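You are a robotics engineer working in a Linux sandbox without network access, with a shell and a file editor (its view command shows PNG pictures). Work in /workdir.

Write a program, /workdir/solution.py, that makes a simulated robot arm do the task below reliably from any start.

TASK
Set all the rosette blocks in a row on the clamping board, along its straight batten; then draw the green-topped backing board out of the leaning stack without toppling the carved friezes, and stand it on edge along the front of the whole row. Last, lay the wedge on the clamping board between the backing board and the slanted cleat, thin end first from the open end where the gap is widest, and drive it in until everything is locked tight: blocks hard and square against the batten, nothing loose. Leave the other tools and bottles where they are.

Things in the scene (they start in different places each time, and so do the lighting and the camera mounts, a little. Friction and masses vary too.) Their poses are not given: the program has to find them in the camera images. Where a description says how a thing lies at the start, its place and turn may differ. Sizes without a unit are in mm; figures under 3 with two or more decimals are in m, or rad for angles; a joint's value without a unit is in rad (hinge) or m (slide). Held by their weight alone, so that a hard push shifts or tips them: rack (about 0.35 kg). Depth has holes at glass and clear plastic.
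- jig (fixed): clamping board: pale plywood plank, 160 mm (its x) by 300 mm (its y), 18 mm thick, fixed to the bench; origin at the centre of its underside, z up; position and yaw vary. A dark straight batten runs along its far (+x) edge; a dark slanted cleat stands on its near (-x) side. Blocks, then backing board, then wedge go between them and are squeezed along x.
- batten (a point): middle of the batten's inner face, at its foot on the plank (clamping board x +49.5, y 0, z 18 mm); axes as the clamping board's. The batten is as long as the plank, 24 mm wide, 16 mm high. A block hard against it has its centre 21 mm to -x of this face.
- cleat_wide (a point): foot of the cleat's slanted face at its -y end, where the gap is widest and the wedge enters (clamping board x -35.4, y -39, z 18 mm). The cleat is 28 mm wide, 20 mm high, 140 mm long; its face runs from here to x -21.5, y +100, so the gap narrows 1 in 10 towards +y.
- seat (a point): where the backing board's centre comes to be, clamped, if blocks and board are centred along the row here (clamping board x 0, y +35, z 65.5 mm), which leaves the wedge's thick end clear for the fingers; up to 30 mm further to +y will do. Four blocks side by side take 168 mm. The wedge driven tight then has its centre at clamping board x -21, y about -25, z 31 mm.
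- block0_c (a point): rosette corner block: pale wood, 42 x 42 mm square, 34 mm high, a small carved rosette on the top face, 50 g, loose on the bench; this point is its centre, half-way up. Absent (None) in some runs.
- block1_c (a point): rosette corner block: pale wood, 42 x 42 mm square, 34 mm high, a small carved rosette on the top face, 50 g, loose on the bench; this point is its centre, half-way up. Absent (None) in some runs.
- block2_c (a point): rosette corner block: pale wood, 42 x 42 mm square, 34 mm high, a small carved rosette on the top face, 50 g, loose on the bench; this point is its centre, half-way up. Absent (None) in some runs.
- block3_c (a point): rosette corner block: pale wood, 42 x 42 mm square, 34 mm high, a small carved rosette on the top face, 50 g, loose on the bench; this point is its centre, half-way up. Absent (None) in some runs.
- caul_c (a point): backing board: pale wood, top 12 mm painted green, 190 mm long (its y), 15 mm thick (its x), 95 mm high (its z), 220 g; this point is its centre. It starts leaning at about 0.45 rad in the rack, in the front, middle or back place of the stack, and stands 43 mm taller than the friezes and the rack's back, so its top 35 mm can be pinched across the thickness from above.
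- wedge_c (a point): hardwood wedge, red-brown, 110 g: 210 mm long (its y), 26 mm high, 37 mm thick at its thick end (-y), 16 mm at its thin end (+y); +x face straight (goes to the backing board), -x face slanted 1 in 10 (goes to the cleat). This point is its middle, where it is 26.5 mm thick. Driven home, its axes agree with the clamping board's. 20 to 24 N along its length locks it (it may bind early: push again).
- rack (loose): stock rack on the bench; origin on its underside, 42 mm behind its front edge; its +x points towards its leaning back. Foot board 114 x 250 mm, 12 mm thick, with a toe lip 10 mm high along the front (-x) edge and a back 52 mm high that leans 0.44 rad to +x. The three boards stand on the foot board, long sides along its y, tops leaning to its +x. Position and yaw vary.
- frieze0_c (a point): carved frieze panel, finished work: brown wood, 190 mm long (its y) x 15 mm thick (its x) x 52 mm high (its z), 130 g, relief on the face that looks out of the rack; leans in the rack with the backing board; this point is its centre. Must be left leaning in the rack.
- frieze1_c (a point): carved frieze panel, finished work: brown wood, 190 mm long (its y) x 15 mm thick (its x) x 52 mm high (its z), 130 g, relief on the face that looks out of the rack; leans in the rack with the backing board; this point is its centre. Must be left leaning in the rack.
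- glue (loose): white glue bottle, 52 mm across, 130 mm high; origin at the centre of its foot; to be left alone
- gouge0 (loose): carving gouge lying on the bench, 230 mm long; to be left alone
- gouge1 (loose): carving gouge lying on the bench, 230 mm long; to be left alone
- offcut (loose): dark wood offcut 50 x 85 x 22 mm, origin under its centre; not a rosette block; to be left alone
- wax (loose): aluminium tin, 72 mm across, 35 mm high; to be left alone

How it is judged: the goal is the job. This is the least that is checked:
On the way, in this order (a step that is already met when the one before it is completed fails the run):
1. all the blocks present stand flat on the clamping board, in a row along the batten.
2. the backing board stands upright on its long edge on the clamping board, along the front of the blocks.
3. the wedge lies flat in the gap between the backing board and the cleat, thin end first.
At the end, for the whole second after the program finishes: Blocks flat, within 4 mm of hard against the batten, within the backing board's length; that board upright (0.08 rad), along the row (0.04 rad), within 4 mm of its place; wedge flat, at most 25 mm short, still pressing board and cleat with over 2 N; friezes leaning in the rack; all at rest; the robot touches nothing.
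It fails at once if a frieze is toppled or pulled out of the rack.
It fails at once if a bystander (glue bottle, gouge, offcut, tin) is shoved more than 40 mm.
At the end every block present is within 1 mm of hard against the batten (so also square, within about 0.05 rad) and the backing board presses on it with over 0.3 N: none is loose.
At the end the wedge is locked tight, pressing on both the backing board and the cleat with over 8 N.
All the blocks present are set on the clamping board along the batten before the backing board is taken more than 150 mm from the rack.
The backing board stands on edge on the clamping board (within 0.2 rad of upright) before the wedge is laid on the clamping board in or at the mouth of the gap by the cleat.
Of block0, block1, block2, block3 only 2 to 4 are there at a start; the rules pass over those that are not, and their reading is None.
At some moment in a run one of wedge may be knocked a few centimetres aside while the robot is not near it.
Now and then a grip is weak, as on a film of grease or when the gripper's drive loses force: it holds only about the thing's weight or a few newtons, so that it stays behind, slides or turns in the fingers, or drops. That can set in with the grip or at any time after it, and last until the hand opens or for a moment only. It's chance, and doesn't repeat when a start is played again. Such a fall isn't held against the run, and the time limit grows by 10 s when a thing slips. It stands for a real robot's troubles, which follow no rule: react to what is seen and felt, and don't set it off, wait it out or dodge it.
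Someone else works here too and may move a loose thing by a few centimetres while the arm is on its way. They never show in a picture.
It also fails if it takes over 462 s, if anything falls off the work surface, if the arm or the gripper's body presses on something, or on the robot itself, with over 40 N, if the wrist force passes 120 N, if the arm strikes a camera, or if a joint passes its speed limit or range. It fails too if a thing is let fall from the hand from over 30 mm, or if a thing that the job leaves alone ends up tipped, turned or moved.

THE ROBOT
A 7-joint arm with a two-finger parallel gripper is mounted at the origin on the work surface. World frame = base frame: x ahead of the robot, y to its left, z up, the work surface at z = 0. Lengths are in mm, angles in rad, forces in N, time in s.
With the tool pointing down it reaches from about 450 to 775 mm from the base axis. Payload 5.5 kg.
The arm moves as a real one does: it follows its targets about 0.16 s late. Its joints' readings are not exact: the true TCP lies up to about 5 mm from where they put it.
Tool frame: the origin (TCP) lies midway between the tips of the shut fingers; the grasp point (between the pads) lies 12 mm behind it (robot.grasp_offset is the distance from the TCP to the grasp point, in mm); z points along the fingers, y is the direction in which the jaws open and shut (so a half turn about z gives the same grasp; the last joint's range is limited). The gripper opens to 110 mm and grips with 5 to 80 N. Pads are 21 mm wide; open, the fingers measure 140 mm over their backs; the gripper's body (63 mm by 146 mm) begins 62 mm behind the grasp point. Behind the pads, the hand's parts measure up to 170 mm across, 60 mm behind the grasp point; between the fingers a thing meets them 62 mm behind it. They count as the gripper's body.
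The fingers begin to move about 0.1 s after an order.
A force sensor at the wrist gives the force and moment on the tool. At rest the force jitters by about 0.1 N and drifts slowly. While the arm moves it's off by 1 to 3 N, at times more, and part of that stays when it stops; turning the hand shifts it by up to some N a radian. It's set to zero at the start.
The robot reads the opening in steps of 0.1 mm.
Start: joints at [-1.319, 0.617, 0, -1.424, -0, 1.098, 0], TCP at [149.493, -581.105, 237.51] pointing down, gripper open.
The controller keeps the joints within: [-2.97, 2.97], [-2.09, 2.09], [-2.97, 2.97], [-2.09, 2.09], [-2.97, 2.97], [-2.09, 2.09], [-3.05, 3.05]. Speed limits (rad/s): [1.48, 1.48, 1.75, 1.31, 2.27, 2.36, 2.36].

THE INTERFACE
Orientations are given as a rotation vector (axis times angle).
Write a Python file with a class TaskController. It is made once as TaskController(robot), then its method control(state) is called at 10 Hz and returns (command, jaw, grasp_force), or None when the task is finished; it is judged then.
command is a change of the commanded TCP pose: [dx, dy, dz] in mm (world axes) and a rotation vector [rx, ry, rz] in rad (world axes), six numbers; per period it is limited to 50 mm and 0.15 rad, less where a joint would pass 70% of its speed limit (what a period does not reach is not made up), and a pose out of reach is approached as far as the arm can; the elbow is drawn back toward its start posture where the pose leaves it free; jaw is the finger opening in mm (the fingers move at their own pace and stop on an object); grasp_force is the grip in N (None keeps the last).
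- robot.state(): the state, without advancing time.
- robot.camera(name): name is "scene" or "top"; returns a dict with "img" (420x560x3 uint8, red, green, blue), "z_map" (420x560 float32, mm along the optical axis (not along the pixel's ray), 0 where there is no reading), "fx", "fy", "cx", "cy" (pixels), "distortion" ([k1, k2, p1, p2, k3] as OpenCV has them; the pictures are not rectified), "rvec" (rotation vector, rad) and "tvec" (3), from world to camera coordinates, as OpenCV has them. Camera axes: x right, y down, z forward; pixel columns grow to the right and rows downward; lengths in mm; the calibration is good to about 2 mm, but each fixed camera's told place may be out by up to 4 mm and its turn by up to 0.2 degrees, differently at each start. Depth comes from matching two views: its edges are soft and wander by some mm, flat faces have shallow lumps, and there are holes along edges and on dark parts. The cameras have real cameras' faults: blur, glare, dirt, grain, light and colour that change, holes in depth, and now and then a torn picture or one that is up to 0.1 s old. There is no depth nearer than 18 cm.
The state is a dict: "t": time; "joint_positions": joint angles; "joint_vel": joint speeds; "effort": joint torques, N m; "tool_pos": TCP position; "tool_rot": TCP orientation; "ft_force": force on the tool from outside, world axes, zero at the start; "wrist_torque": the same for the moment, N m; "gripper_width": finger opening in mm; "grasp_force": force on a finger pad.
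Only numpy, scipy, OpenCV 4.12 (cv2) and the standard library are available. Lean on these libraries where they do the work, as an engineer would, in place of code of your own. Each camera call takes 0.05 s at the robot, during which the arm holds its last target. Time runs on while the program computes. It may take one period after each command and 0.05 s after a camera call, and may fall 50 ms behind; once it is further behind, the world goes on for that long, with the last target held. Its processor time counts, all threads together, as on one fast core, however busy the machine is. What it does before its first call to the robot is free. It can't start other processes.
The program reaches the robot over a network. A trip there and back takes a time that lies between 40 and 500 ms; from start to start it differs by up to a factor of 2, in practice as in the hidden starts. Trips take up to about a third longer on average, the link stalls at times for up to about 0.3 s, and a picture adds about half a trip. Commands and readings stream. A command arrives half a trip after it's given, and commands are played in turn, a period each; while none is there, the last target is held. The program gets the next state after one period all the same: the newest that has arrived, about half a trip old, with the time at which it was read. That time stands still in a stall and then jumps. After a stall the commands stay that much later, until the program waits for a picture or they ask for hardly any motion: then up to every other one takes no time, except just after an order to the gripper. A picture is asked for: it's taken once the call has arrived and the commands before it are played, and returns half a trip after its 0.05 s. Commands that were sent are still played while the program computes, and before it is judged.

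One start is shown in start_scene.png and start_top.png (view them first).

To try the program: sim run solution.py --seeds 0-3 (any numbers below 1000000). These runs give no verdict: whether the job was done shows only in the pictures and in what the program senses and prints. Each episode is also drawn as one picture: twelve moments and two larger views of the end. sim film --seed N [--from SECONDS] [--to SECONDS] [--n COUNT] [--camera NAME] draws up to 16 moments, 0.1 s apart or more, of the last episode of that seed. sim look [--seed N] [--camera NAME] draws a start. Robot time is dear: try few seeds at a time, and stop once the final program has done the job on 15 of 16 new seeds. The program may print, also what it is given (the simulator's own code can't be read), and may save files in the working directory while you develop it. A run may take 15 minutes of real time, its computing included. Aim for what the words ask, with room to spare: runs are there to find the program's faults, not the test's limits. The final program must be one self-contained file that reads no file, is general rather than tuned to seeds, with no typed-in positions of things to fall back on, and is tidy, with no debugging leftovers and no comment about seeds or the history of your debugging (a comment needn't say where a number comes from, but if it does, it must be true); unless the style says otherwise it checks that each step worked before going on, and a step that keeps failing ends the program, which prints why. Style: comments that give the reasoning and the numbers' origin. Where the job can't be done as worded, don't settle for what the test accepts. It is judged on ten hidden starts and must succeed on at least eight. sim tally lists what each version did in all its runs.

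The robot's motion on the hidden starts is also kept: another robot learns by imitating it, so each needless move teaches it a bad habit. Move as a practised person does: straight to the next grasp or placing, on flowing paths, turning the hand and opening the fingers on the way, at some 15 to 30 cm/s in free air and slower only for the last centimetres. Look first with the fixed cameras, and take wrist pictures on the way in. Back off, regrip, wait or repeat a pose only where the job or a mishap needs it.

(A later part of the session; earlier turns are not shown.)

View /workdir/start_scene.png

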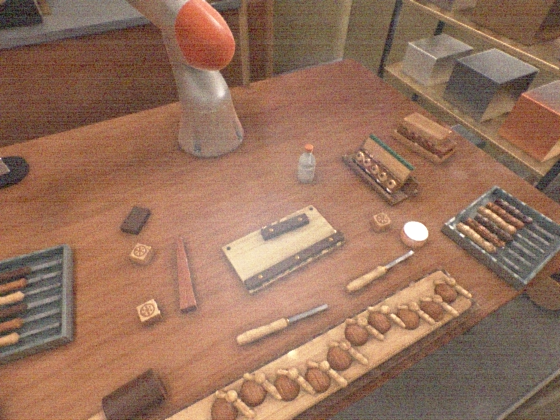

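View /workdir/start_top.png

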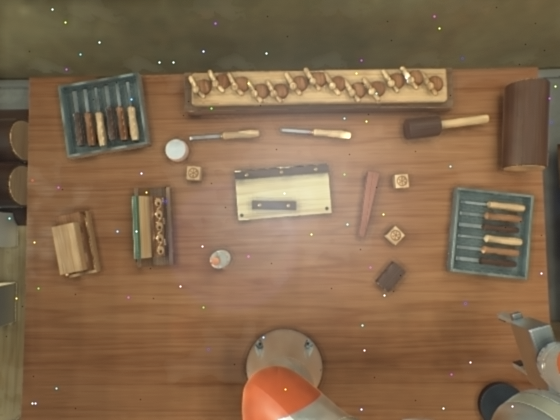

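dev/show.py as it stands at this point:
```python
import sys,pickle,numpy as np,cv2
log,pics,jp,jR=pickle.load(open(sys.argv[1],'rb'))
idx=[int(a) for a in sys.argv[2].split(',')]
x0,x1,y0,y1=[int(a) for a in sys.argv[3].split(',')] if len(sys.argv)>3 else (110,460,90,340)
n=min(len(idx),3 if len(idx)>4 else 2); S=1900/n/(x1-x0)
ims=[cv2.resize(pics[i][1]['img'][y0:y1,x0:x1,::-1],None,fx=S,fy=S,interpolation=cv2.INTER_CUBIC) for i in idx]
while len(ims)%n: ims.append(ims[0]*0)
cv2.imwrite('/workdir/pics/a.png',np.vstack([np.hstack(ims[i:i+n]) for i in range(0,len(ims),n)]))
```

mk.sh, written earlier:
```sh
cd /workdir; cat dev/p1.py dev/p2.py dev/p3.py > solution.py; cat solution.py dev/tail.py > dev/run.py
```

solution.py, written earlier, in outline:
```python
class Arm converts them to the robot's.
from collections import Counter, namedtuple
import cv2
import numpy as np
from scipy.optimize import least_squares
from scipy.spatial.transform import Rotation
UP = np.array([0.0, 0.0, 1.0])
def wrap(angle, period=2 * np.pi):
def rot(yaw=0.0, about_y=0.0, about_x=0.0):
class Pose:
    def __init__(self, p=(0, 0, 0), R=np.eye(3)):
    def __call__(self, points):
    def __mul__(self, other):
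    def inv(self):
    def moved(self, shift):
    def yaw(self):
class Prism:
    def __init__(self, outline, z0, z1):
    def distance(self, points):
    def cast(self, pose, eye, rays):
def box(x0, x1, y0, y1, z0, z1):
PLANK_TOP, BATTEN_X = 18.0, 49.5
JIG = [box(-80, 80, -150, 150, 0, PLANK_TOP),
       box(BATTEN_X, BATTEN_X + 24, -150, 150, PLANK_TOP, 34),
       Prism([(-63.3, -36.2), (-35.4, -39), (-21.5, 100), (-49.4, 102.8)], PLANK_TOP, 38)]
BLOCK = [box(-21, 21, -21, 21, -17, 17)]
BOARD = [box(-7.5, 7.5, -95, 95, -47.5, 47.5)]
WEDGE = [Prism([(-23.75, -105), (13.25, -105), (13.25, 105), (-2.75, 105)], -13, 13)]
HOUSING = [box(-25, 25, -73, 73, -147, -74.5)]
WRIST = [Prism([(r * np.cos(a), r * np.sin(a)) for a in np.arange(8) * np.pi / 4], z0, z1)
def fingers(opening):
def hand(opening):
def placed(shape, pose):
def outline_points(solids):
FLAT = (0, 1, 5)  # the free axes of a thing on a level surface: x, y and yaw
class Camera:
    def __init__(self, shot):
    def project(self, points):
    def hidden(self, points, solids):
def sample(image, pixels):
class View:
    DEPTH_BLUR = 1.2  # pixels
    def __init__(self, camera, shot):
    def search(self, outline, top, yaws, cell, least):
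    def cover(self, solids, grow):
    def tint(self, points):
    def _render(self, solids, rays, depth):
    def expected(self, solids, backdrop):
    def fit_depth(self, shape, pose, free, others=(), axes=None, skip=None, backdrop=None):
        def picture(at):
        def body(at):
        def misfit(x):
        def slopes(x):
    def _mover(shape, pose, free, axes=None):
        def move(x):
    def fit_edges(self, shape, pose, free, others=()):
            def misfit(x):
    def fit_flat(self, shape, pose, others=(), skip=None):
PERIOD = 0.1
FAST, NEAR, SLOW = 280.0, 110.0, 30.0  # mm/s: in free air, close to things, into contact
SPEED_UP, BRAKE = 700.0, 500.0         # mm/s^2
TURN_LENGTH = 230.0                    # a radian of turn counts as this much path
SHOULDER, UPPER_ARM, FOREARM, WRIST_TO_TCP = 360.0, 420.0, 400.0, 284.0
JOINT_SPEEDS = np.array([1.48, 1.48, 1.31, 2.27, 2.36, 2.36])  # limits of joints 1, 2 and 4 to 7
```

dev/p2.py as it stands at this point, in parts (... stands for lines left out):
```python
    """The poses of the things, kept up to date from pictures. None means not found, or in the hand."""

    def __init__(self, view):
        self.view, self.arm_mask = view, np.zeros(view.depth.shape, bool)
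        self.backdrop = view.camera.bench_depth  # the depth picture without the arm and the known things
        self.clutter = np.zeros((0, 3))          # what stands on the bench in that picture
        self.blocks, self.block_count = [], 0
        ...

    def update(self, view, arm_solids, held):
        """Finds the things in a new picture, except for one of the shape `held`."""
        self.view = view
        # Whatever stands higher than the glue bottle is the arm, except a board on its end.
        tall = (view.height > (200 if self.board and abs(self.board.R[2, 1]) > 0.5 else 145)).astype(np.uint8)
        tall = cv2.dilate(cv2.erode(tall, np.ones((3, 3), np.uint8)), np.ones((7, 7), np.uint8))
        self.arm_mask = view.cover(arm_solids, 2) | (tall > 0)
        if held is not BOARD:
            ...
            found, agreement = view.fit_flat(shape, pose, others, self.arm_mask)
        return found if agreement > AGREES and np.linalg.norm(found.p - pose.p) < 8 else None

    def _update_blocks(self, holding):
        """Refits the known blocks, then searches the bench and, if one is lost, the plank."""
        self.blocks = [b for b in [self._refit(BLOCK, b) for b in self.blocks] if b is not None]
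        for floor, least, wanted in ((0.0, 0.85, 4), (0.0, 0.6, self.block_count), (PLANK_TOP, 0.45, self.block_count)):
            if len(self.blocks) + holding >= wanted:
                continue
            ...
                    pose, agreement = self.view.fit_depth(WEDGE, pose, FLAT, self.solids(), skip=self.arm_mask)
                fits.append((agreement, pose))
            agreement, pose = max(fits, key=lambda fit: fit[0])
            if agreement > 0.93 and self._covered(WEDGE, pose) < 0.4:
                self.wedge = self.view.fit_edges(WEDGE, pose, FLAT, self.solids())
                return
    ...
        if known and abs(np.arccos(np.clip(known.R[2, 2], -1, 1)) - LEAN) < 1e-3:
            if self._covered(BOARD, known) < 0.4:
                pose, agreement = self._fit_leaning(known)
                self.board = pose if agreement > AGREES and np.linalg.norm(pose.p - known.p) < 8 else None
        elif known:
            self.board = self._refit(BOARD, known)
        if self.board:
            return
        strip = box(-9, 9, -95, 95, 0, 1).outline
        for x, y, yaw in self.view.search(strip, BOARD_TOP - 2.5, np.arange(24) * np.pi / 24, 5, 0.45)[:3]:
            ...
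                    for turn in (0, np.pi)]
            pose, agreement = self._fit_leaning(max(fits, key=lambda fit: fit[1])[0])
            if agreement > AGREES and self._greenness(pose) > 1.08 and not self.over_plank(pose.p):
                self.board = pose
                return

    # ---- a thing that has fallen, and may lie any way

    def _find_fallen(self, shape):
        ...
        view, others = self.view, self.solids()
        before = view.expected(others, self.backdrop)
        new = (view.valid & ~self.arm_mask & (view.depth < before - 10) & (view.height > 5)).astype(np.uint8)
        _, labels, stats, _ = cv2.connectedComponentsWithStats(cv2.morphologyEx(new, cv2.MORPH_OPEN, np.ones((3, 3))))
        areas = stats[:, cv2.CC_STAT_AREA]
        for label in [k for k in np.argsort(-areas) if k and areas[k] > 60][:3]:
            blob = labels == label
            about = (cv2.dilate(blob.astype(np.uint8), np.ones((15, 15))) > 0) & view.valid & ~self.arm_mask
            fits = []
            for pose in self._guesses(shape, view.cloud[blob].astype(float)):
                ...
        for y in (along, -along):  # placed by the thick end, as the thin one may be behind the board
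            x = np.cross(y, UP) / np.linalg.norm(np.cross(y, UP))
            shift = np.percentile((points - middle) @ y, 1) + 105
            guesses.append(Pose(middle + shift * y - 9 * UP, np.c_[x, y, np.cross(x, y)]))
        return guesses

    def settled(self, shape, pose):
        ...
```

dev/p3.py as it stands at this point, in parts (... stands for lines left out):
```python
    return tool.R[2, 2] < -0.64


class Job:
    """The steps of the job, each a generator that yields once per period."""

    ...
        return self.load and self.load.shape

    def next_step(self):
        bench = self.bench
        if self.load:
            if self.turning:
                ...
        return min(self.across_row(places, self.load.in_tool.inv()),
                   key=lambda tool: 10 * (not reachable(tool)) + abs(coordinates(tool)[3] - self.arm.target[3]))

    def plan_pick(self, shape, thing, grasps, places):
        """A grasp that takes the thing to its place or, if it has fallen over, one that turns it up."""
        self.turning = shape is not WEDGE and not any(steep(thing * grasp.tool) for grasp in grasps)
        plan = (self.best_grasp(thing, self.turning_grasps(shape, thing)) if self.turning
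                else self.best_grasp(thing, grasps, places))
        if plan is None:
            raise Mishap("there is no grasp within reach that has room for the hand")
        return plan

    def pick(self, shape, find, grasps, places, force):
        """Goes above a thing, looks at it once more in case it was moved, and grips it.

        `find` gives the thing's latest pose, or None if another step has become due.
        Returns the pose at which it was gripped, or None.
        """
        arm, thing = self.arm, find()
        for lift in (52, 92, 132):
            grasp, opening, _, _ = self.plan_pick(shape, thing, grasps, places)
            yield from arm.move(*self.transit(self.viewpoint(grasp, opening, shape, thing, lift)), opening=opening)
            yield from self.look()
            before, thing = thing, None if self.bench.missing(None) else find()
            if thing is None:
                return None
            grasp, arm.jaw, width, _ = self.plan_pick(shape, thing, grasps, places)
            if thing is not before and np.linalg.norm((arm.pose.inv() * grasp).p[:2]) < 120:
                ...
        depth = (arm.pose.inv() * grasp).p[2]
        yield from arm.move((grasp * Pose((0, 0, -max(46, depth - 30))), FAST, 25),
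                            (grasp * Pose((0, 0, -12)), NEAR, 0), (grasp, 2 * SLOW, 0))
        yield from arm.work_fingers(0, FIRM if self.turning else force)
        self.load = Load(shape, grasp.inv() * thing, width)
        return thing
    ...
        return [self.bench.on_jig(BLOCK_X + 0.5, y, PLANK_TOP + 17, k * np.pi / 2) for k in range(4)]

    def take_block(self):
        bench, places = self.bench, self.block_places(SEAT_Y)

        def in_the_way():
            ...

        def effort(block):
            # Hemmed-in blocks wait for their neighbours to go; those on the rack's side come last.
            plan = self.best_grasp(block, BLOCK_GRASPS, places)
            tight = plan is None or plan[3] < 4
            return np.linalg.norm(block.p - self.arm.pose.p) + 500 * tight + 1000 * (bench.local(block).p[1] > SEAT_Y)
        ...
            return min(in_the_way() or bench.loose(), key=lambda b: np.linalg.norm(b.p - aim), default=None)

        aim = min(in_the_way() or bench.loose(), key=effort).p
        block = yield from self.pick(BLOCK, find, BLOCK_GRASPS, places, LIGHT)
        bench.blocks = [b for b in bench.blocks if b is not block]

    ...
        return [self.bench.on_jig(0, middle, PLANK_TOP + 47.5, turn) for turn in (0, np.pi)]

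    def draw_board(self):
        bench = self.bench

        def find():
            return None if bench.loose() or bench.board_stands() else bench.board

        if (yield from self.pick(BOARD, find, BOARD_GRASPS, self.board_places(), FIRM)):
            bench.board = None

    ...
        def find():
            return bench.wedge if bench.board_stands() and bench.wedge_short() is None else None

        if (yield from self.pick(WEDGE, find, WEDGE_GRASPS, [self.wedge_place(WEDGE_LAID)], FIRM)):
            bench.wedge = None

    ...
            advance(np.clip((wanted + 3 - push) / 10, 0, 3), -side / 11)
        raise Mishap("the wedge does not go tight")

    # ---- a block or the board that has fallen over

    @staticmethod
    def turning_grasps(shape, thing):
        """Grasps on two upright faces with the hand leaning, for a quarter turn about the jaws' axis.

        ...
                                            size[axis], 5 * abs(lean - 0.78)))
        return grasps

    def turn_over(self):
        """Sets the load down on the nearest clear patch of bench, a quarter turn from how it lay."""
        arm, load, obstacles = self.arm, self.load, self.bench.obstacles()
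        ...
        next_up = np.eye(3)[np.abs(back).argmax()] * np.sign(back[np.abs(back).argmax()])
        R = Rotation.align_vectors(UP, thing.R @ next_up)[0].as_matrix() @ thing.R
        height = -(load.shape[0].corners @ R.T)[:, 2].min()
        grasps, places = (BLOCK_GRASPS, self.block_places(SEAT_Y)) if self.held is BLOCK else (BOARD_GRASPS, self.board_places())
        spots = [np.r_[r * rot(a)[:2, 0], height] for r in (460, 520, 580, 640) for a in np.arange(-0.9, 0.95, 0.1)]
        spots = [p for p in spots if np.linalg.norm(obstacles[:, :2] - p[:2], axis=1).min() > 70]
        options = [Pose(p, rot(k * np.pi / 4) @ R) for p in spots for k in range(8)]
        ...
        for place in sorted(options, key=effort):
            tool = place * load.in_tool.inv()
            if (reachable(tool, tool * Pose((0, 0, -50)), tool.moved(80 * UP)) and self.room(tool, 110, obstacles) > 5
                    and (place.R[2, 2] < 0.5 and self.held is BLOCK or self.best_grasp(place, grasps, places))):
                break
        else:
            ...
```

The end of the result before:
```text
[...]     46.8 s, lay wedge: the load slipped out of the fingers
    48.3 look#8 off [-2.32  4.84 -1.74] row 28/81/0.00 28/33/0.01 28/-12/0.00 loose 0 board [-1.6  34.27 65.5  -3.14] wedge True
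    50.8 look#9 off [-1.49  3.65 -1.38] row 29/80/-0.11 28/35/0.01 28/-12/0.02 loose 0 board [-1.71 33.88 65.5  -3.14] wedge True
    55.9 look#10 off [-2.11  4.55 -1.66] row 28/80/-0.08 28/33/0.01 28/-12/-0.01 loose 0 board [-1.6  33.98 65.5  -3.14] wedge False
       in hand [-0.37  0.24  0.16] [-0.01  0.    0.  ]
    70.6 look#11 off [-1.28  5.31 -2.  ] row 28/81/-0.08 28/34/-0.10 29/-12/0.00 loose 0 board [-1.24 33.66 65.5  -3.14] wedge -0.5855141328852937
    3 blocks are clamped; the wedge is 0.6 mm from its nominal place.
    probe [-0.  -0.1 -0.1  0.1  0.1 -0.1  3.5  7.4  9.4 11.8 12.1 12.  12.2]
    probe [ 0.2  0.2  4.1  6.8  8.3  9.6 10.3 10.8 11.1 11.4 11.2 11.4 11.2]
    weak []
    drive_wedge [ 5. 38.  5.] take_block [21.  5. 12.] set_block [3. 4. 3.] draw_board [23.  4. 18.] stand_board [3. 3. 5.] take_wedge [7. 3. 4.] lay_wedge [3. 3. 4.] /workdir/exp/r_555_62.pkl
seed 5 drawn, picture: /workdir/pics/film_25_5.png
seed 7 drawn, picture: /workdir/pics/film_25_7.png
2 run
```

```bash
cd /workdir; cat > dev/t7.py <<'E'
import sys,glob,pickle; sys.path[:0]=['/workdir','/workdir/dev']
from solution import *
np.set_printoptions(precision=2,suppress=True,linewidth=200)
for f,n,i0 in (('612_-64',2,4),('555_62',3,5),('530_-32',4,10),('590_101',4,6),('500_120',3,5),('510_101',4,6),('556_3',4,6)):
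    log,pics,jp,jR=pickle.load(open('/workdir/exp/r_%s.pkl'%f,'rb')); cam=Camera(pics[0][1]); J=Pose(jp,jR)
    B=[J*Pose((28.5,36+45*(k-(n-1)/2),35)) for k in range(n)]; O=[]
    for _,c,st in pics[i0:]:
        V=View(cam,c); o=[]
        for b in B:
            oth=placed(JIG,J)+[(BLOCK[0],x) for x in B if x is not b]
            p,ag=V.fit_depth(BLOCK,b,FLAT,oth); q=V.fit_edges(BLOCK,p,FLAT,oth)
            o.append([*(b.inv()*p).p[:2],(b.inv()*p).yaw,*(b.inv()*q).p[:2],(b.inv()*q).yaw,ag])
        O.append(o)
    O=np.array(O)
    for k in range(n): print(f,'mean',O[:,k].mean(0),'maxabs',abs(O[:,k,:6]).max(0),'minag %.2f'%O[:,k,6].min())
E
python3 dev/t7.py
```

```text
612_-64 mean [-2.37 -0.5  -0.01 -0.12 -1.   -0.    0.94] maxabs [3.17 1.45 0.03 0.21 1.16 0.01] minag 0.89
612_-64 mean [-1.96  0.39 -0.06  0.7  -3.3  -0.04  0.93] maxabs [2.79 1.22 0.09 0.84 4.48 0.06] minag 0.85
555_62 mean [-2.45 -1.99  0.02 -0.21 -3.02  0.    0.93] maxabs [3.29 2.54 0.04 0.48 3.13 0.01] minag 0.89
555_62 mean [-2.24  0.64 -0.02 -0.14 -0.9  -0.01  0.92] maxabs [3.66 1.37 0.08 0.21 1.07 0.05] minag 0.88
555_62 mean [-1.5   0.11 -0.03 -0.06 -1.09 -0.08  0.92] maxabs [2.24 1.59 0.08 0.34 2.79 0.11] minag 0.89
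530_-32 mean [-1.63 -1.7   0.01  0.11 -1.41 -0.01  0.94] maxabs [2.41 2.16 0.05 0.33 2.47 0.05] minag 0.90
530_-32 mean [-1.72  0.59  0.    0.01 -0.02 -0.03  0.94] maxabs [2.86 1.44 0.05 0.41 0.14 0.05] minag 0.91
530_-32 mean [-1.93 -1.19 -0.03 -0.21 -2.16 -0.05  0.92] maxabs [2.97 1.6  0.05 0.81 2.34 0.07] minag 0.85
530_-32 mean [-3.02 -0.09  0.   -0.32 -1.24  0.07  0.93] maxabs [4.09 0.36 0.08 0.68 1.84 0.11] minag 0.89
590_101 mean [-1.99 -1.41  0.02  0.48 -1.61  0.    0.94] maxabs [2.78 2.16 0.04 0.67 1.7  0.02] minag 0.90
590_101 mean [-1.71  0.11 -0.01  0.4  -2.07  0.    0.93] maxabs [2.8  0.72 0.07 0.48 3.5  0.06] minag 0.85
590_101 mean [-1.53 -0.84 -0.05  0.25 -1.37 -0.06  0.94] maxabs [2.22 1.68 0.08 0.47 1.7  0.08] minag 0.90
590_101 mean [-1.98  0.78  0.01  0.34 -1.63  0.02  0.94] maxabs [3.03 1.4  0.07 0.96 4.09 0.07] minag 0.89
500_120 mean [-1.31  1.55  0.02  0.09 -0.16  0.01  0.93] maxabs [3.23 3.36 0.06 0.22 0.21 0.02] minag 0.88
500_120 mean [-2.21 -1.57 -0.03  0.31 -1.98 -0.01  0.92] maxabs [3.98 2.41 0.05 0.43 2.34 0.02] minag 0.86
500_120 mean [-1.54  1.98 -0.03 -0.05  1.26 -0.03  0.93] maxabs [3.57 2.74 0.11 0.9  2.45 0.07] minag 0.87
510_101 mean [-1.59  1.95  0.03  0.48  1.72  0.01  0.94] maxabs [2.97 2.87 0.06 0.65 1.76 0.02] minag 0.89
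510_101 mean [-2.21 -0.02 -0.06  0.4  -0.76 -0.01  0.93] maxabs [3.3  1.26 0.12 0.67 0.96 0.02] minag 0.87
510_101 mean [-2.9  -0.92 -0.06 -0.05  1.47 -0.05  0.92] maxabs [4.75 1.93 0.12 0.61 1.69 0.08] minag 0.85
510_101 mean [-1.91  2.75 -0.04  0.94  0.65 -0.03  0.92] maxabs [2.91 3.88 0.11 1.16 3.21 0.08] minag 0.83
556_3 mean [-1.22 -0.13  0.01  0.33  0.91  0.01  0.93] maxabs [2.49 0.57 0.03 0.48 1.22 0.04] minag 0.89
556_3 mean [-1.55  0.15 -0.01  0.16  1.58 -0.05  0.92] maxabs [2.46 0.59 0.06 0.64 2.2  0.11] minag 0.88
556_3 mean [-1.55 -0.58 -0.04  0.3  -0.64 -0.02  0.92] maxabs [2.38 1.03 0.06 0.6  1.04 0.04] minag 0.87
556_3 mean [-2.37 -2.01 -0.    0.45 -3.43  0.02  0.93] maxabs [3.55 2.82 0.06 0.85 3.56 0.04] minag 0.90
```

```bash
cd /workdir; python3 - <<'E'
s=open('/workdir/dev/p2.py').read()
s=s.replace('''    def _update_blocks(self, holding):''','''    def _still_seated(self, block):
        """Among its neighbours a block fits only to some 3 mm, which is worse than it was placed."""
        if not self.seated(block):
            return False
        found, agreement = self.view.fit_depth(BLOCK, block, FLAT, self.solids(block), skip=self.arm_mask)
        shift = block.inv() * found
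        return agreement > 0.82 and np.abs(shift.p).max() < 4.5 and abs(shift.yaw) < 0.16

    def _update_blocks(self, holding):''')
s=s.replace('''        self.blocks = [b for b in [self._refit(BLOCK, b) for b in self.blocks] if b is not None]
''','''        blocks = [b if self._still_seated(b) else self._refit(BLOCK, b) for b in self.blocks]
        self.blocks = [b for b in blocks if b is not None]
''')
open('/workdir/dev/p2.py','w').write(s)
E
cat > dev/drop.py <<'E'

_mv=Arm.move; _done=set()
def _m(self,*legs,**k):
    j=_J[0]; key=_J[1]; g=_mv(self,*legs,**k)
    if key in DROPS and key not in _done and k.get('width'):
        _done.add(key); goal=legs[-1][0].p; c=0
        for _ in g:
            if c or np.linalg.norm((self.target[:3]-goal)[:2])<DROPS[key]:
                c+=1; self.jaw=k['width']+6 if c<4 else 0
            yield
        if c: self.jaw=0
    else: yield from g
Arm.move=_m
_ff=Bench._find_fallen
def _f(self,shape):
    t=time.process_time(); _ff(self,shape); P=self.blocks[-1] if shape is BLOCK and self.blocks else self.board if shape is BOARD else self.wedge
    print('   fallen?',[BLOCK,BOARD,WEDGE].index(shape),'found' if not self.missing(None) else 'no',P and (self.local(P).p,P.R[2]),round(time.process_time()-t,1))
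Bench._find_fallen=_f
E
sh dev/mk.sh; (cat dev/run.py; echo "DROPS={'set_block':60,'stand_board':230,'lay_wedge':40}"; cat dev/drop.py) > dev/run2.py; sim run dev/run2.py --seeds 1,5
```

```text
seed 1: ran (85.63 s, 3.07 s of it while the program computed)
  peaks (forces smoothed over 0.04 s; joint_speed as a share of its limit): {'wrist_N': 15.78, 'joint_speed': 0.68}; upsets: ['wedge knocked at 34.6 s']
  printed:
    4.3 look#1 off [ 4.19 -0.7  -2.32] row  loose 2 board True wedge True
    9.0 look#2 off [ 1.53 -1.27 -3.28] row  loose 1 board True wedge True
    9.3 s, set block: the load slipped out of the fingers
       fallen? 0 found (array([ -3.65, -26.89,  43.59]), array([-0.46,  0.09,  0.88])) 1.3
    11.0 look#3 off [ 1.79 -1.05 -3.79] row  loose 2 board True wedge True
    13.9 look#4 off [ 1.49 -0.65 -4.13] row  loose 2 board True wedge True
    20.5 look#5 off [ 0.68 -1.2  -4.11] row 29/13/-0.00 loose 1 board True wedge True
    29.1 look#6 off [-0.01 -3.22 -4.79] row 29/13/-0.00 29/58/0.00 loose 0 board True wedge True
    34.1 s, stand board: the load slipped out of the fingers
       fallen? 1 found (array([-33.35, 233.45,  17.08]), array([-1.  ,  0.07,  0.05])) 0.3
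    36.0 look#7 off [ 2.6  -1.06 -3.95] row 29/13/-0.00 29/58/0.00 loose 0 board True wedge True
    40.3 look#9 off [ 2.6  -1.06 -3.95] row 29/13/-0.00 29/58/0.00 loose 0 board True wedge True
    53.1 look#10 off [ 2.04 -2.3  -3.55] row 29/13/-0.00 29/58/0.00 loose 0 board True wedge True
    59.1 look#11 off [ 2.18 -0.84 -1.96] row 29/13/-0.00 29/58/0.00 loose 0 board False wedge True
       in hand [-0.   -0.34  1.89] [ 0.01 -0.    0.  ]
    66.3 look#12 off [ 3.31 -1.11 -2.48] row 29/13/-0.00 29/58/0.00 loose 0 board [-2.16 34.83 65.5   0.01] wedge True
    71.5 look#13 off [ 2.3   0.32 -2.3 ] row 29/13/-0.00 29/58/0.00 loose 0 board [-1.62 35.93 65.5   0.01] wedge False
    71.5 s, lay wedge: the load slipped out of the fingers
       fallen? 2 no None 0.3
    73.3 look#14 off [ 2.31  0.2  -2.52] row 29/13/-0.00 29/58/0.00 loose 0 board [-1.62 34.92 65.5   0.  ] wedge False
       fallen? 2 found (array([ -87.99, -231.17,   13.12]), array([-0.13,  0.13,  0.98])) 0.3
    76.8 look#15 off [ 2.71 -2.2  -2.19] row 29/13/-0.00 29/58/0.00 loose 0 board [-2.11 35.14 65.5   0.01] wedge True
    76.8 s, take wedge: there is no grasp within reach that has room for the hand
    78.8 look#16 off [ 2.9  -2.08 -2.19] row 29/13/-0.00 29/58/0.00 loose 0 board [-1.71 34.86 65.5   0.01] wedge True
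    78.8 s, take wedge: there is no grasp within reach that has room for the hand
    80.5 look#17 off [ 2.72 -2.08 -2.21] row 29/13/-0.00 29/58/0.00 loose 0 board [-1.71 35.05 65.5   0.01] wedge True
    80.5 s, take wedge: there is no grasp within reach that has room for the hand
    82.2 look#18 off [ 2.64 -2.33 -2.4 ] row 29/13/-0.00 29/58/0.00 loose 0 board [-1.68 34.81 65.5   0.  ] wedge True
    82.2 s, take wedge: there is no grasp within reach that has room for the hand
    83.9 look#19 off [ 2.73 -2.14 -2.27] row 29/13/-0.00 29/58/0.00 loose 0 board [-1.78 34.65 65.5   0.01] wedge True
    Giving up: the step 'take wedge' keeps failing.
    weak []
    take_block [ 9.  5. 15.] set_block [3. 5. 4.] draw_board [9. 4. 5.] stand_board [3. 5. 6.] take_wedge [6. 4. 3.] lay_wedge [2. 5. 7.] /workdir/exp/r_527_-57.pkl
seed 5: ran (105.13 s, 3.35 s of it while the program computed)
  peaks (forces smoothed over 0.04 s; joint_speed as a share of its limit): {'wrist_N': 33.61, 'joint_speed': 0.55}; upsets: ['wedge knocked at 19.8 s']
  printed:
    3.7 look#1 off [ 1.89 -1.24 -2.64] row  loose 2 board True wedge True
    8.6 look#2 off [-0.05  0.32 -2.38] row  loose 1 board True wedge True
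    9.0 s, set block: the load slipped out of the fingers
    10.6 look#3 off [-0.31  1.27 -2.38] row  loose 2 board True wedge True
    12.4 look#4 off [ 0.58  0.94 -1.88] row  loose 2 board True wedge True
    18.6 look#5 off [-1.75 -0.37 -2.32] row 29/13/0.00 loose 1 board True wedge True
    26.9 look#6 off [-2.52 -1.29 -3.8 ] row 29/13/0.00 29/59/0.00 loose 0 board True wedge True
    32.1 s, stand board: the load slipped out of the fingers
       fallen? 1 no None 0.3
    33.7 look#7 off [ 0.35  0.35 -3.19] row 29/13/0.00 29/59/0.00 loose 0 board False wedge True
       fallen? 1 no None 0.2
    36.6 look#8 off [-0.78 -1.36 -1.49] row 29/13/0.00 29/59/0.00 loose 0 board False wedge True
    36.6 s, look for things: the board cannot be found
       fallen? 1 no None 0.2
    38.2 look#9 off [-1.78 -1.5  -1.29] row 29/13/0.00 29/59/0.00 loose 0 board False wedge True
       fallen? 1 no None 0.1
    40.8 look#10 off [ 1.32 -0.78 -1.1 ] row 29/13/0.00 29/59/0.00 loose 0 board False wedge True
    40.8 s, look for things: the board cannot be found
       fallen? 1 no None 0.3
    42.5 look#11 off [ 1.59 -1.02 -1.21] row 29/13/0.00 29/59/0.00 loose 0 board False wedge True
       fallen? 1 found (array([-156.34,  226.91,   20.76]), array([-0.99, -0.1 , -0.09])) 0.3
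    45.0 look#12 off [-0.47 -1.03 -1.62] row 29/13/0.00 29/59/0.00 loose 0 board True wedge True
    48.0 look#13 off [-0.05  0.45 -1.97] row 29/13/0.00 29/59/0.00 loose 0 board True wedge True
    61.0 look#14 off [-0.89 -0.34 -1.87] row 29/13/0.00 29/59/0.00 loose 0 board True wedge True
    66.4 look#15 off [ 0.36  0.33 -2.98] row 29/13/0.00 29/59/0.00 loose 0 board False wedge True
       in hand [0.   2.46 1.83] [-0.05  0.    0.  ]
    72.4 look#16 off [ 2.33  0.61 -3.03] row 29/13/0.00 29/59/0.00 loose 0 board [-4.1  36.72 65.5  -3.13] wedge True
    75.7 s, lay wedge: the load slipped out of the fingers
       fallen? 2 no None 0.4
    77.3 look#17 off [ 1.7   1.84 -1.67] row 29/13/0.00 29/59/0.00 loose 0 board [-3.43 36.57 65.5  -3.13] wedge False
    80.6 look#18 off [ 0.63 -1.23 -0.51] row 29/13/0.00 29/59/0.00 loose 0 board [-3.68 36.97 65.5  -3.13] wedge True
    83.8 look#19 off [ 1.56 -0.34 -2.36] row 29/13/0.00 29/59/0.00 loose 0 board [-3.62 36.77 65.5  -3.13] wedge True
    88.2 look#20 off [ 1.13  1.32 -1.45] row 29/13/0.00 29/59/0.00 loose 0 board [-3.57 36.55 65.5  -3.13] wedge False
       in hand [ 0.26 -1.69 -0.09] [ 0.01 -0.    0.01]
    103.5 look#21 off [ 1.81  0.9  -1.99] row 29/13/0.00 29/59/0.00 loose 0 board [-0.61 37.75 65.5   3.13] wedge -2.1712070147708644
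    2 blocks are clamped; the wedge is 2.2 mm from its nominal place.
    weak []
    drive_wedge [ 3. 35.  3.] take_block [11.  2. 11.] set_block [2. 3. 5.] draw_board [ 9.  4. 12.] stand_board [ 4.  4. 20.] take_wedge [ 5.  3. 22.] lay_wedge [2. 3. 3.] /workdir/exp/r_612_-64.pkl
seed 1 drawn, picture: /workdir/pics/film_27_1.png
seed 5 drawn, picture: /workdir/pics/film_27_5.png
2 run
```

```bash
cd /workdir; python3 dev/show.py exp/r_527_-57.pkl 3,7,8,10,14,15 110,460,60,330; cp pics/a.png pics/b.png; python3 dev/show.py exp/r_612_-64.pkl 7,8,10,12,14,17 110,460,60,330
```

View /workdir/pics/b.png

View /workdir/pics/a.png

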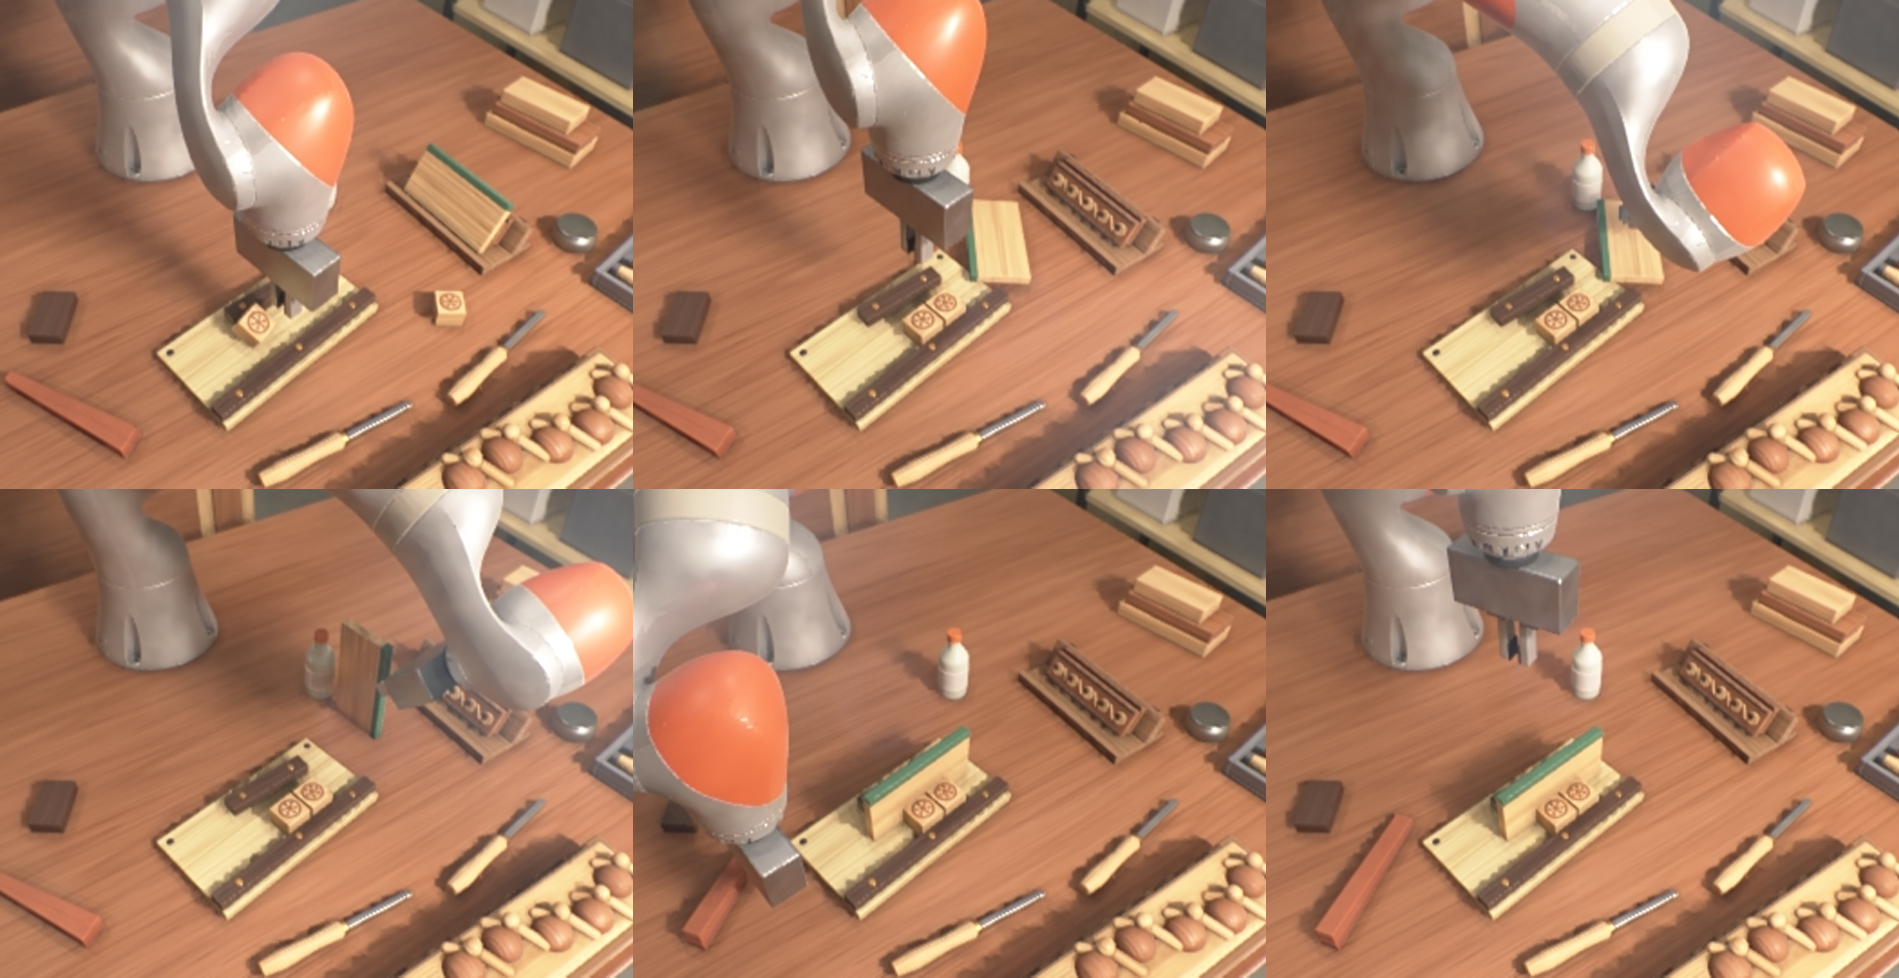

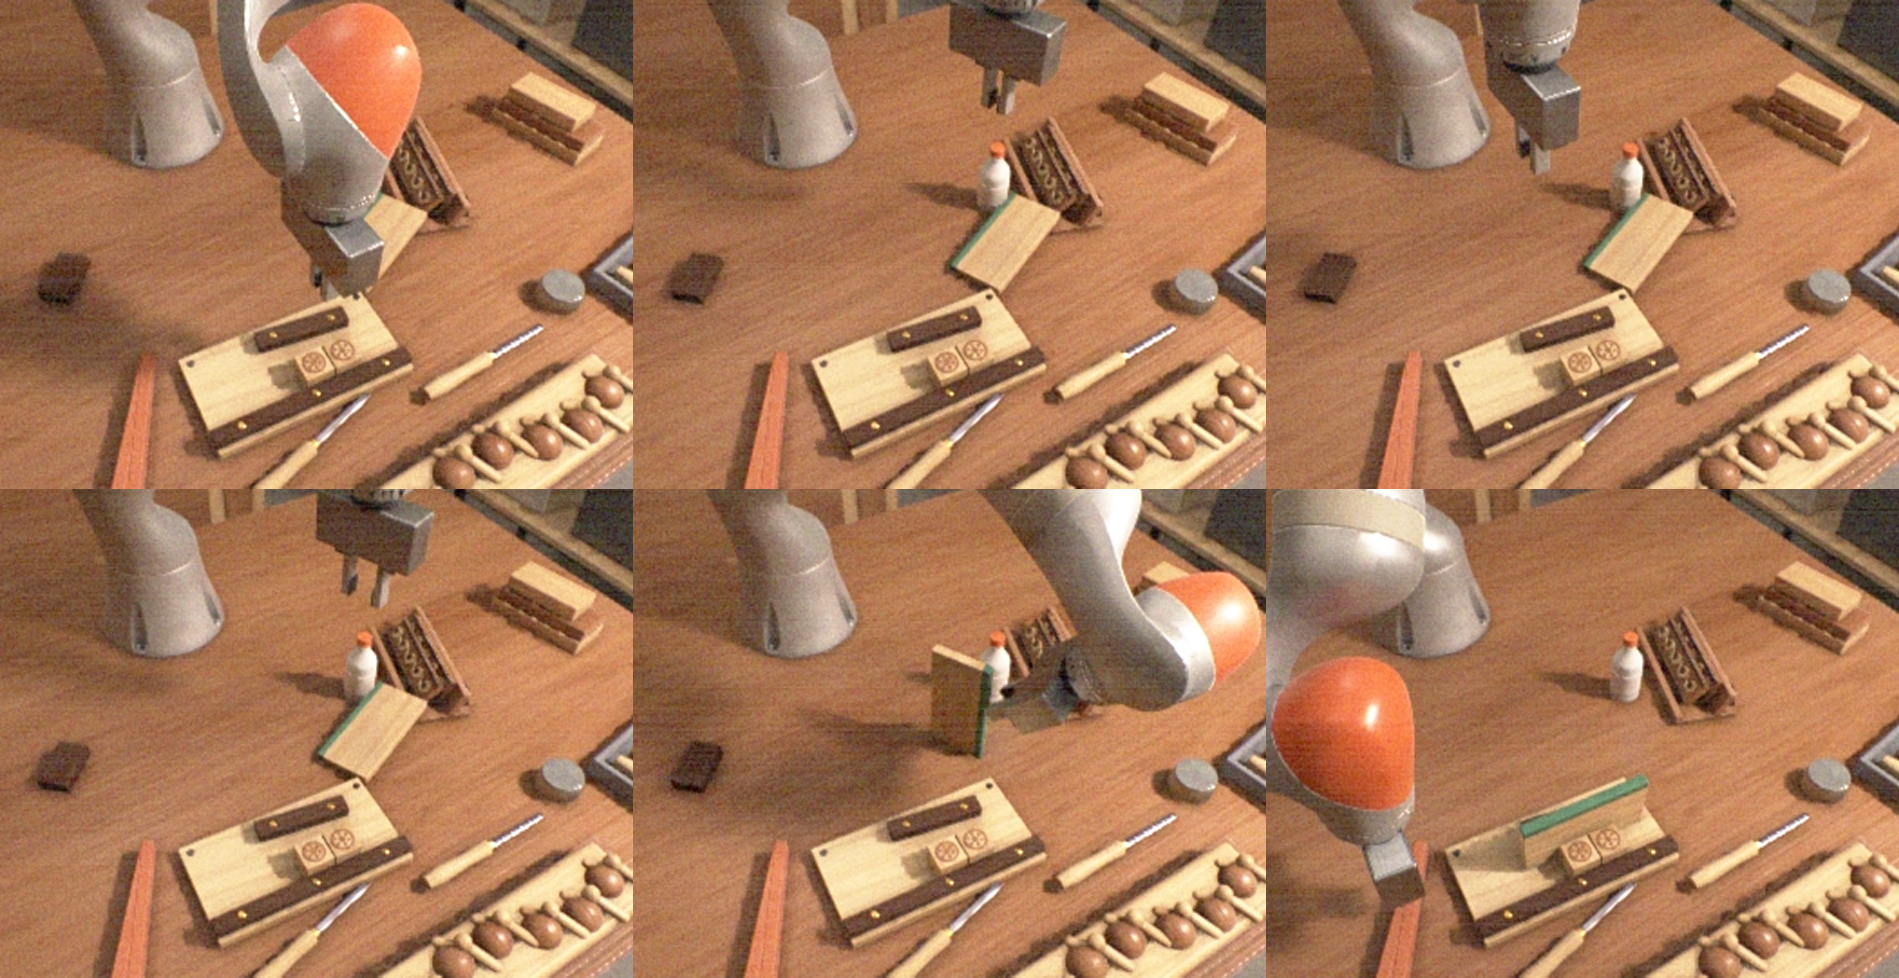

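```bash
cd /workdir; cp exp/r_527_-57.pkl exp/dropA.pk; cp exp/r_612_-64.pkl exp/dropB.pk; python3 - <<'E'
s=open('/workdir/dev/p2.py').read()
s=s.replace('''        _, labels, stats, _ = cv2.connectedComponentsWithStats(cv2.morphologyEx(new, cv2.MORPH_OPEN, np.ones((3, 3))))
        areas = stats[:, cv2.CC_STAT_AREA]
        for label in [k for k in np.argsort(-areas) if k and areas[k] > 60][:3]:
            blob = labels == label
''','''        blobs = []
        # The rack looks new once the board is out of it, so it is searched last.
        for mask in (new * ~self.rack_mask, new):
            _, labels, stats, _ = cv2.connectedComponentsWithStats(cv2.morphologyEx(mask, cv2.MORPH_OPEN, np.ones((3, 3))))
            areas = stats[:, cv2.CC_STAT_AREA]
            blobs += [labels == k for k in np.argsort(-areas) if k and areas[k] > 60][:2]
        for blob in blobs:
''')
s=s.replace("        self.view, self.arm_mask = view, np.zeros(view.depth.shape, bool)\n","        self.view = view\n        self.arm_mask = self.rack_mask = np.zeros(view.depth.shape, bool)\n")
s=s.replace('''                self.board = pose
                return

    # ---- a thing''','''                self.board = pose
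                self.rack_mask = self.view.cover(placed([box(-30, 45, -110, 110, -45, 48)], pose), 2)
                return

    # ---- a thing''')
s=s.replace('''            guesses.append(Pose(middle + shift * y - 9 * UP, np.c_[x, y, np.cross(x, y)]))
''','''            flat = Pose(middle + shift * y - 9 * UP, np.c_[x, y, np.cross(x, y)])
            guesses += [flat, flat * Pose(R=rot(0, np.pi / 2) @ rot(0.05))]
''')
s=s.replace('''        # Whatever stands higher than the glue bottle is the arm, except a board on its end.
        tall = (view.height > (200 if self.board and abs(self.board.R[2, 1]) > 0.5 else 145)).astype(np.uint8)
''','''        # Whatever stands higher than the glue bottle is the arm, unless board or wedge is up on its end.
        on_end = any(pose and abs(pose.R[2, 1]) > 0.5 for pose in (self.board, self.wedge))
        tall = (view.height > (220 if on_end else 145)).astype(np.uint8)
''')
s=s.replace('''            if agreement > 0.93 and self._covered(WEDGE, pose) < 0.4:''','''            if agreement > 0.95 and self._covered(WEDGE, pose) < 0.4:''')
open('/workdir/dev/p2.py','w').write(s)

s=open('/workdir/dev/p3.py').read()
s=s.replace("self.turning = shape is not WEDGE and not any(steep(thing * grasp.tool) for grasp in grasps)","self.turning = self.fallen_over(shape, thing)")
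s=s.replace('''    def plan_pick(self, shape, thing, grasps, places):
        """A grasp that takes the thing to its place or, if it has fallen over, one that turns it up."""
        self.turning = self.fallen_over(shape, thing)
        plan = (self.best_grasp(thing, self.turning_grasps(shape, thing)) if self.turning
                else self.best_grasp(thing, grasps, places))
        if plan is None:
            raise Mishap("there is no grasp within reach that has room for the hand")
        return plan

    def pick(self, shape, find, grasps, places, force):''','''    def next_grasp(self, shape, thing):
        """A grasp that takes the thing to its place or, if it has fallen over, one that turns it up."""
        if fallen_over(shape, thing):
            return self.best_grasp(thing, turning_grasps(shape, thing))
        places = (self.block_places(SEAT_Y) if shape is BLOCK else self.board_places() if shape is BOARD
                  else [self.wedge_place(WEDGE_LAID)])
        return self.best_grasp(thing, working_grasps(shape), places)

    def pick(self, shape, find, force):''')
s=s.replace('''        arm, thing = self.arm, find()
        for lift in''','''        def plan():
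            choice = self.next_grasp(shape, thing)
            if choice is None:
                raise Mishap("there is no grasp within reach that has room for the hand")
            return choice

        arm, thing = self.arm, find()
        for lift in''')
s=s.replace("self.plan_pick(shape, thing, grasps, places)","plan()")
s=s.replace("        yield from arm.work_fingers(0, FIRM if self.turning else force)","        self.turning = fallen_over(shape, thing)\n        yield from arm.work_fingers(0, FIRM if self.turning else force)")
s=s.replace("bench, places = self.bench, self.block_places(SEAT_Y)","bench = self.bench").replace("plan = self.best_grasp(block, BLOCK_GRASPS, places)","plan = self.next_grasp(BLOCK, block)")
s=s.replace("find, BLOCK_GRASPS, places, LIGHT","find, LIGHT").replace("find, BOARD_GRASPS, self.board_places(), FIRM","find, FIRM").replace("find, WEDGE_GRASPS, [self.wedge_place(WEDGE_LAID)], FIRM","find, FIRM")
a=s.index("    @staticmethod\n    def turning_grasps"); b=s.index("    def turn_over")
s=s[:a]+s[b:]
s=s.replace("# ---- a block or the board that has fallen over","# ---- a thing that has fallen over")
s=s.replace('''class Job:''','''def working_grasps(shape):
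    return BLOCK_GRASPS if shape is BLOCK else BOARD_GRASPS if shape is BOARD else WEDGE_GRASPS


def fallen_over(shape, thing):
    return not any(steep(thing * grasp.tool) for grasp in working_grasps(shape))


def turning_grasps(shape, thing):
    """Grasps on two upright faces, the hand leaning 45 degrees, for a quarter turn about the jaws' axis.

    A block is turned towards rosette up. A board lying flat, or the wedge on its side, is
    stood on its end, where the faces that it was lying on can be pinched.
    """
    size = np.array([27.5, 210, 26]) if shape is WEDGE else np.ptp(shape[0].corners, axis=0)
    top = np.abs(thing.R[2]).argmax()
    up, grasps = np.eye(3)[top] * np.sign(thing.R[2, top]), []
    # The lower corners of the leaning pads hang 7.5 mm below the TCP.
    middle = max(11 - size[top] / 2, 0) * up
    for axis in {0, 1} - {top} if shape is BLOCK else {0} if top == 1 else {2}:
        for jaws in (np.eye(3)[axis], -np.eye(3)[axis]):
            for next_up in (np.cross(jaws, up), np.cross(up, jaws)):
                if next_up[2] < 0 or (shape is WEDGE and next_up[1] < 0):
                    continue
                for lean in (0.78, 0.72, 0.85):
                    z = -np.cos(lean) * up - np.sin(lean) * next_up
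                    grasps.append(Grasp(Pose(middle, np.c_[np.cross(jaws, z), jaws, z]), size[axis], 5 * abs(lean - 0.78)))
    return grasps


class Job:''')
s=s.replace("        grasps, places = (BLOCK_GRASPS, self.block_places(SEAT_Y)) if self.held is BLOCK else (BOARD_GRASPS, self.board_places())\n","")
s=s.replace("and (place.R[2, 2] < 0.5 and self.held is BLOCK or self.best_grasp(place, grasps, places))):","and self.clear(place, obstacles) and self.next_grasp(load.shape, place)):")
s=s.replace('''    def turn_over(self):''','''    def clear(self, place, obstacles):
        """Whether the load would have 25 mm free all round it at this place."""
        return self.held[0].distance(place.inv()(obstacles)).min() > 25

    def turn_over(self):''')
open('/workdir/dev/p3.py','w').write(s)
E
sh dev/mk.sh; cat > dev/t8.py <<'E'
import sys,glob,pickle,time; sys.path[:0]=['/workdir','/workdir/dev']
from solution import *
np.set_printoptions(precision=2,suppress=True,linewidth=200)
class R:
    def camera(s,n): return s.c
for f,shape,base,idx in (('A',BLOCK,1,(3,4)),('A',BOARD,6,(7,)),('A',WEDGE,12,(14,15,16,17,18)),('B',BOARD,6,(7,8,9,10,11,12))):
  log,pics,jp,jR=pickle.load(open('/workdir/exp/drop%s.pk'%f,'rb'))
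  def up(j,i,held=None):
        _,c,st=pics[i]; T=Pose(st['tool_pos'],Rotation.from_rotvec(st['tool_rot']).as_matrix())
        j.bench.update(View(j.camera,c),placed(hand(st['gripper_width']),T),held)
  for i in idx:
    r=R(); r.c=pics[0][1]; j=Job(r,Arm(pics[0][2])); j.survey(); b=j.bench
    if shape is not BLOCK:
        b.blocks=[b.on_jig(29,y,35) for y in b.slots()]
        if shape is WEDGE: b.board=b.on_jig(-2,35,65.5)
        up(j,base)
    if shape is BOARD: b.board=None
    if shape is WEDGE: b.wedge=None
    t=time.process_time(); up(j,i); P=b.blocks[-1] if shape is BLOCK else b.board if shape is BOARD else b.wedge
    g=P and j.next_grasp(shape,P)
    print(f,i,b.missing(None) is None,P and (b.local(P).p,P.R[2],fallen_over(shape,P)),g and (coordinates(g[0]),g[1:]),round(time.process_time()-t,1))
E
python3 dev/t8.py
```

```text
A 3 True (array([ -3.54, -26.95,  43.62]), array([-0.46,  0.09,  0.88]), False) (array([530.79, -84.01,  47.16,   1.9 ,  -0.09,   0.48]), (56.0, 42.0, 7)) 1.6
A 4 True (array([ -4.01, -26.78,  43.56]), array([-0.53,  0.05,  0.85]), False) (array([530.52, -83.73,  46.95,   1.88,  -0.05,   0.56]), (56.0, 42.0, np.float64(6.864677276052134))) 1.4
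A 7 True (array([-33.36, 233.41,  17.09]), array([-1.  ,  0.07,  0.05]), True) (array([453.06, 166.87,  20.58,   2.53,  -0.71,   0.07]), (110, np.float64(95.0), 10)) 1.3
A 14 False None None 2.2
A 15 True (array([ -86.95, -233.2 ,   13.25]), array([-1., -0., -0.]), True) None 1.6
A 16 True (array([ -86.49, -233.54,   13.25]), array([-1., -0.,  0.]), True) None 2.1
A 17 True (array([ -86.83, -234.3 ,   13.25]), array([-1.,  0.,  0.]), True) None 1.5
A 18 True (array([ -86.54, -234.62,   13.98]), array([-1.  ,  0.01, -0.08]), True) None 1.5
B 7 False None None 0.6
B 8 True (array([-154.23,  222.23,   20.73]), array([-0.99, -0.11, -0.09]), True) (array([477.21, 169.01,  24.19,   2.05,  -0.82,  -0.13]), (110, np.float64(95.0), 10)) 0.6
B 9 True (array([-154.51,  222.62,   21.09]), array([-0.99, -0.1 , -0.09]), True) (array([476.96, 169.43,  24.56,   2.06,  -0.82,  -0.14]), (110, np.float64(95.0), 10)) 0.8
B 10 True (array([-154.23,  222.21,   20.68]), array([-0.99, -0.1 , -0.1 ]), True) (array([477.17, 169.  ,  24.15,   2.06,  -0.81,  -0.15]), (110, np.float64(95.0), 10)) 0.7
B 11 True (array([-154.52,  222.31,   21.15]), array([-0.99, -0.1 , -0.1 ]), True) (array([476.91, 169.12,  24.62,   2.06,  -0.82,  -0.14]), (110, np.float64(95.0), 10)) 0.8
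B 12 True (array([-153.81,  222.05,   20.31]), array([-0.99, -0.1 , -0.09]), True) (array([477.63, 168.82,  23.78,   2.05,  -0.82,  -0.13]), (110, np.float64(95.0), 10)) 0.6
```

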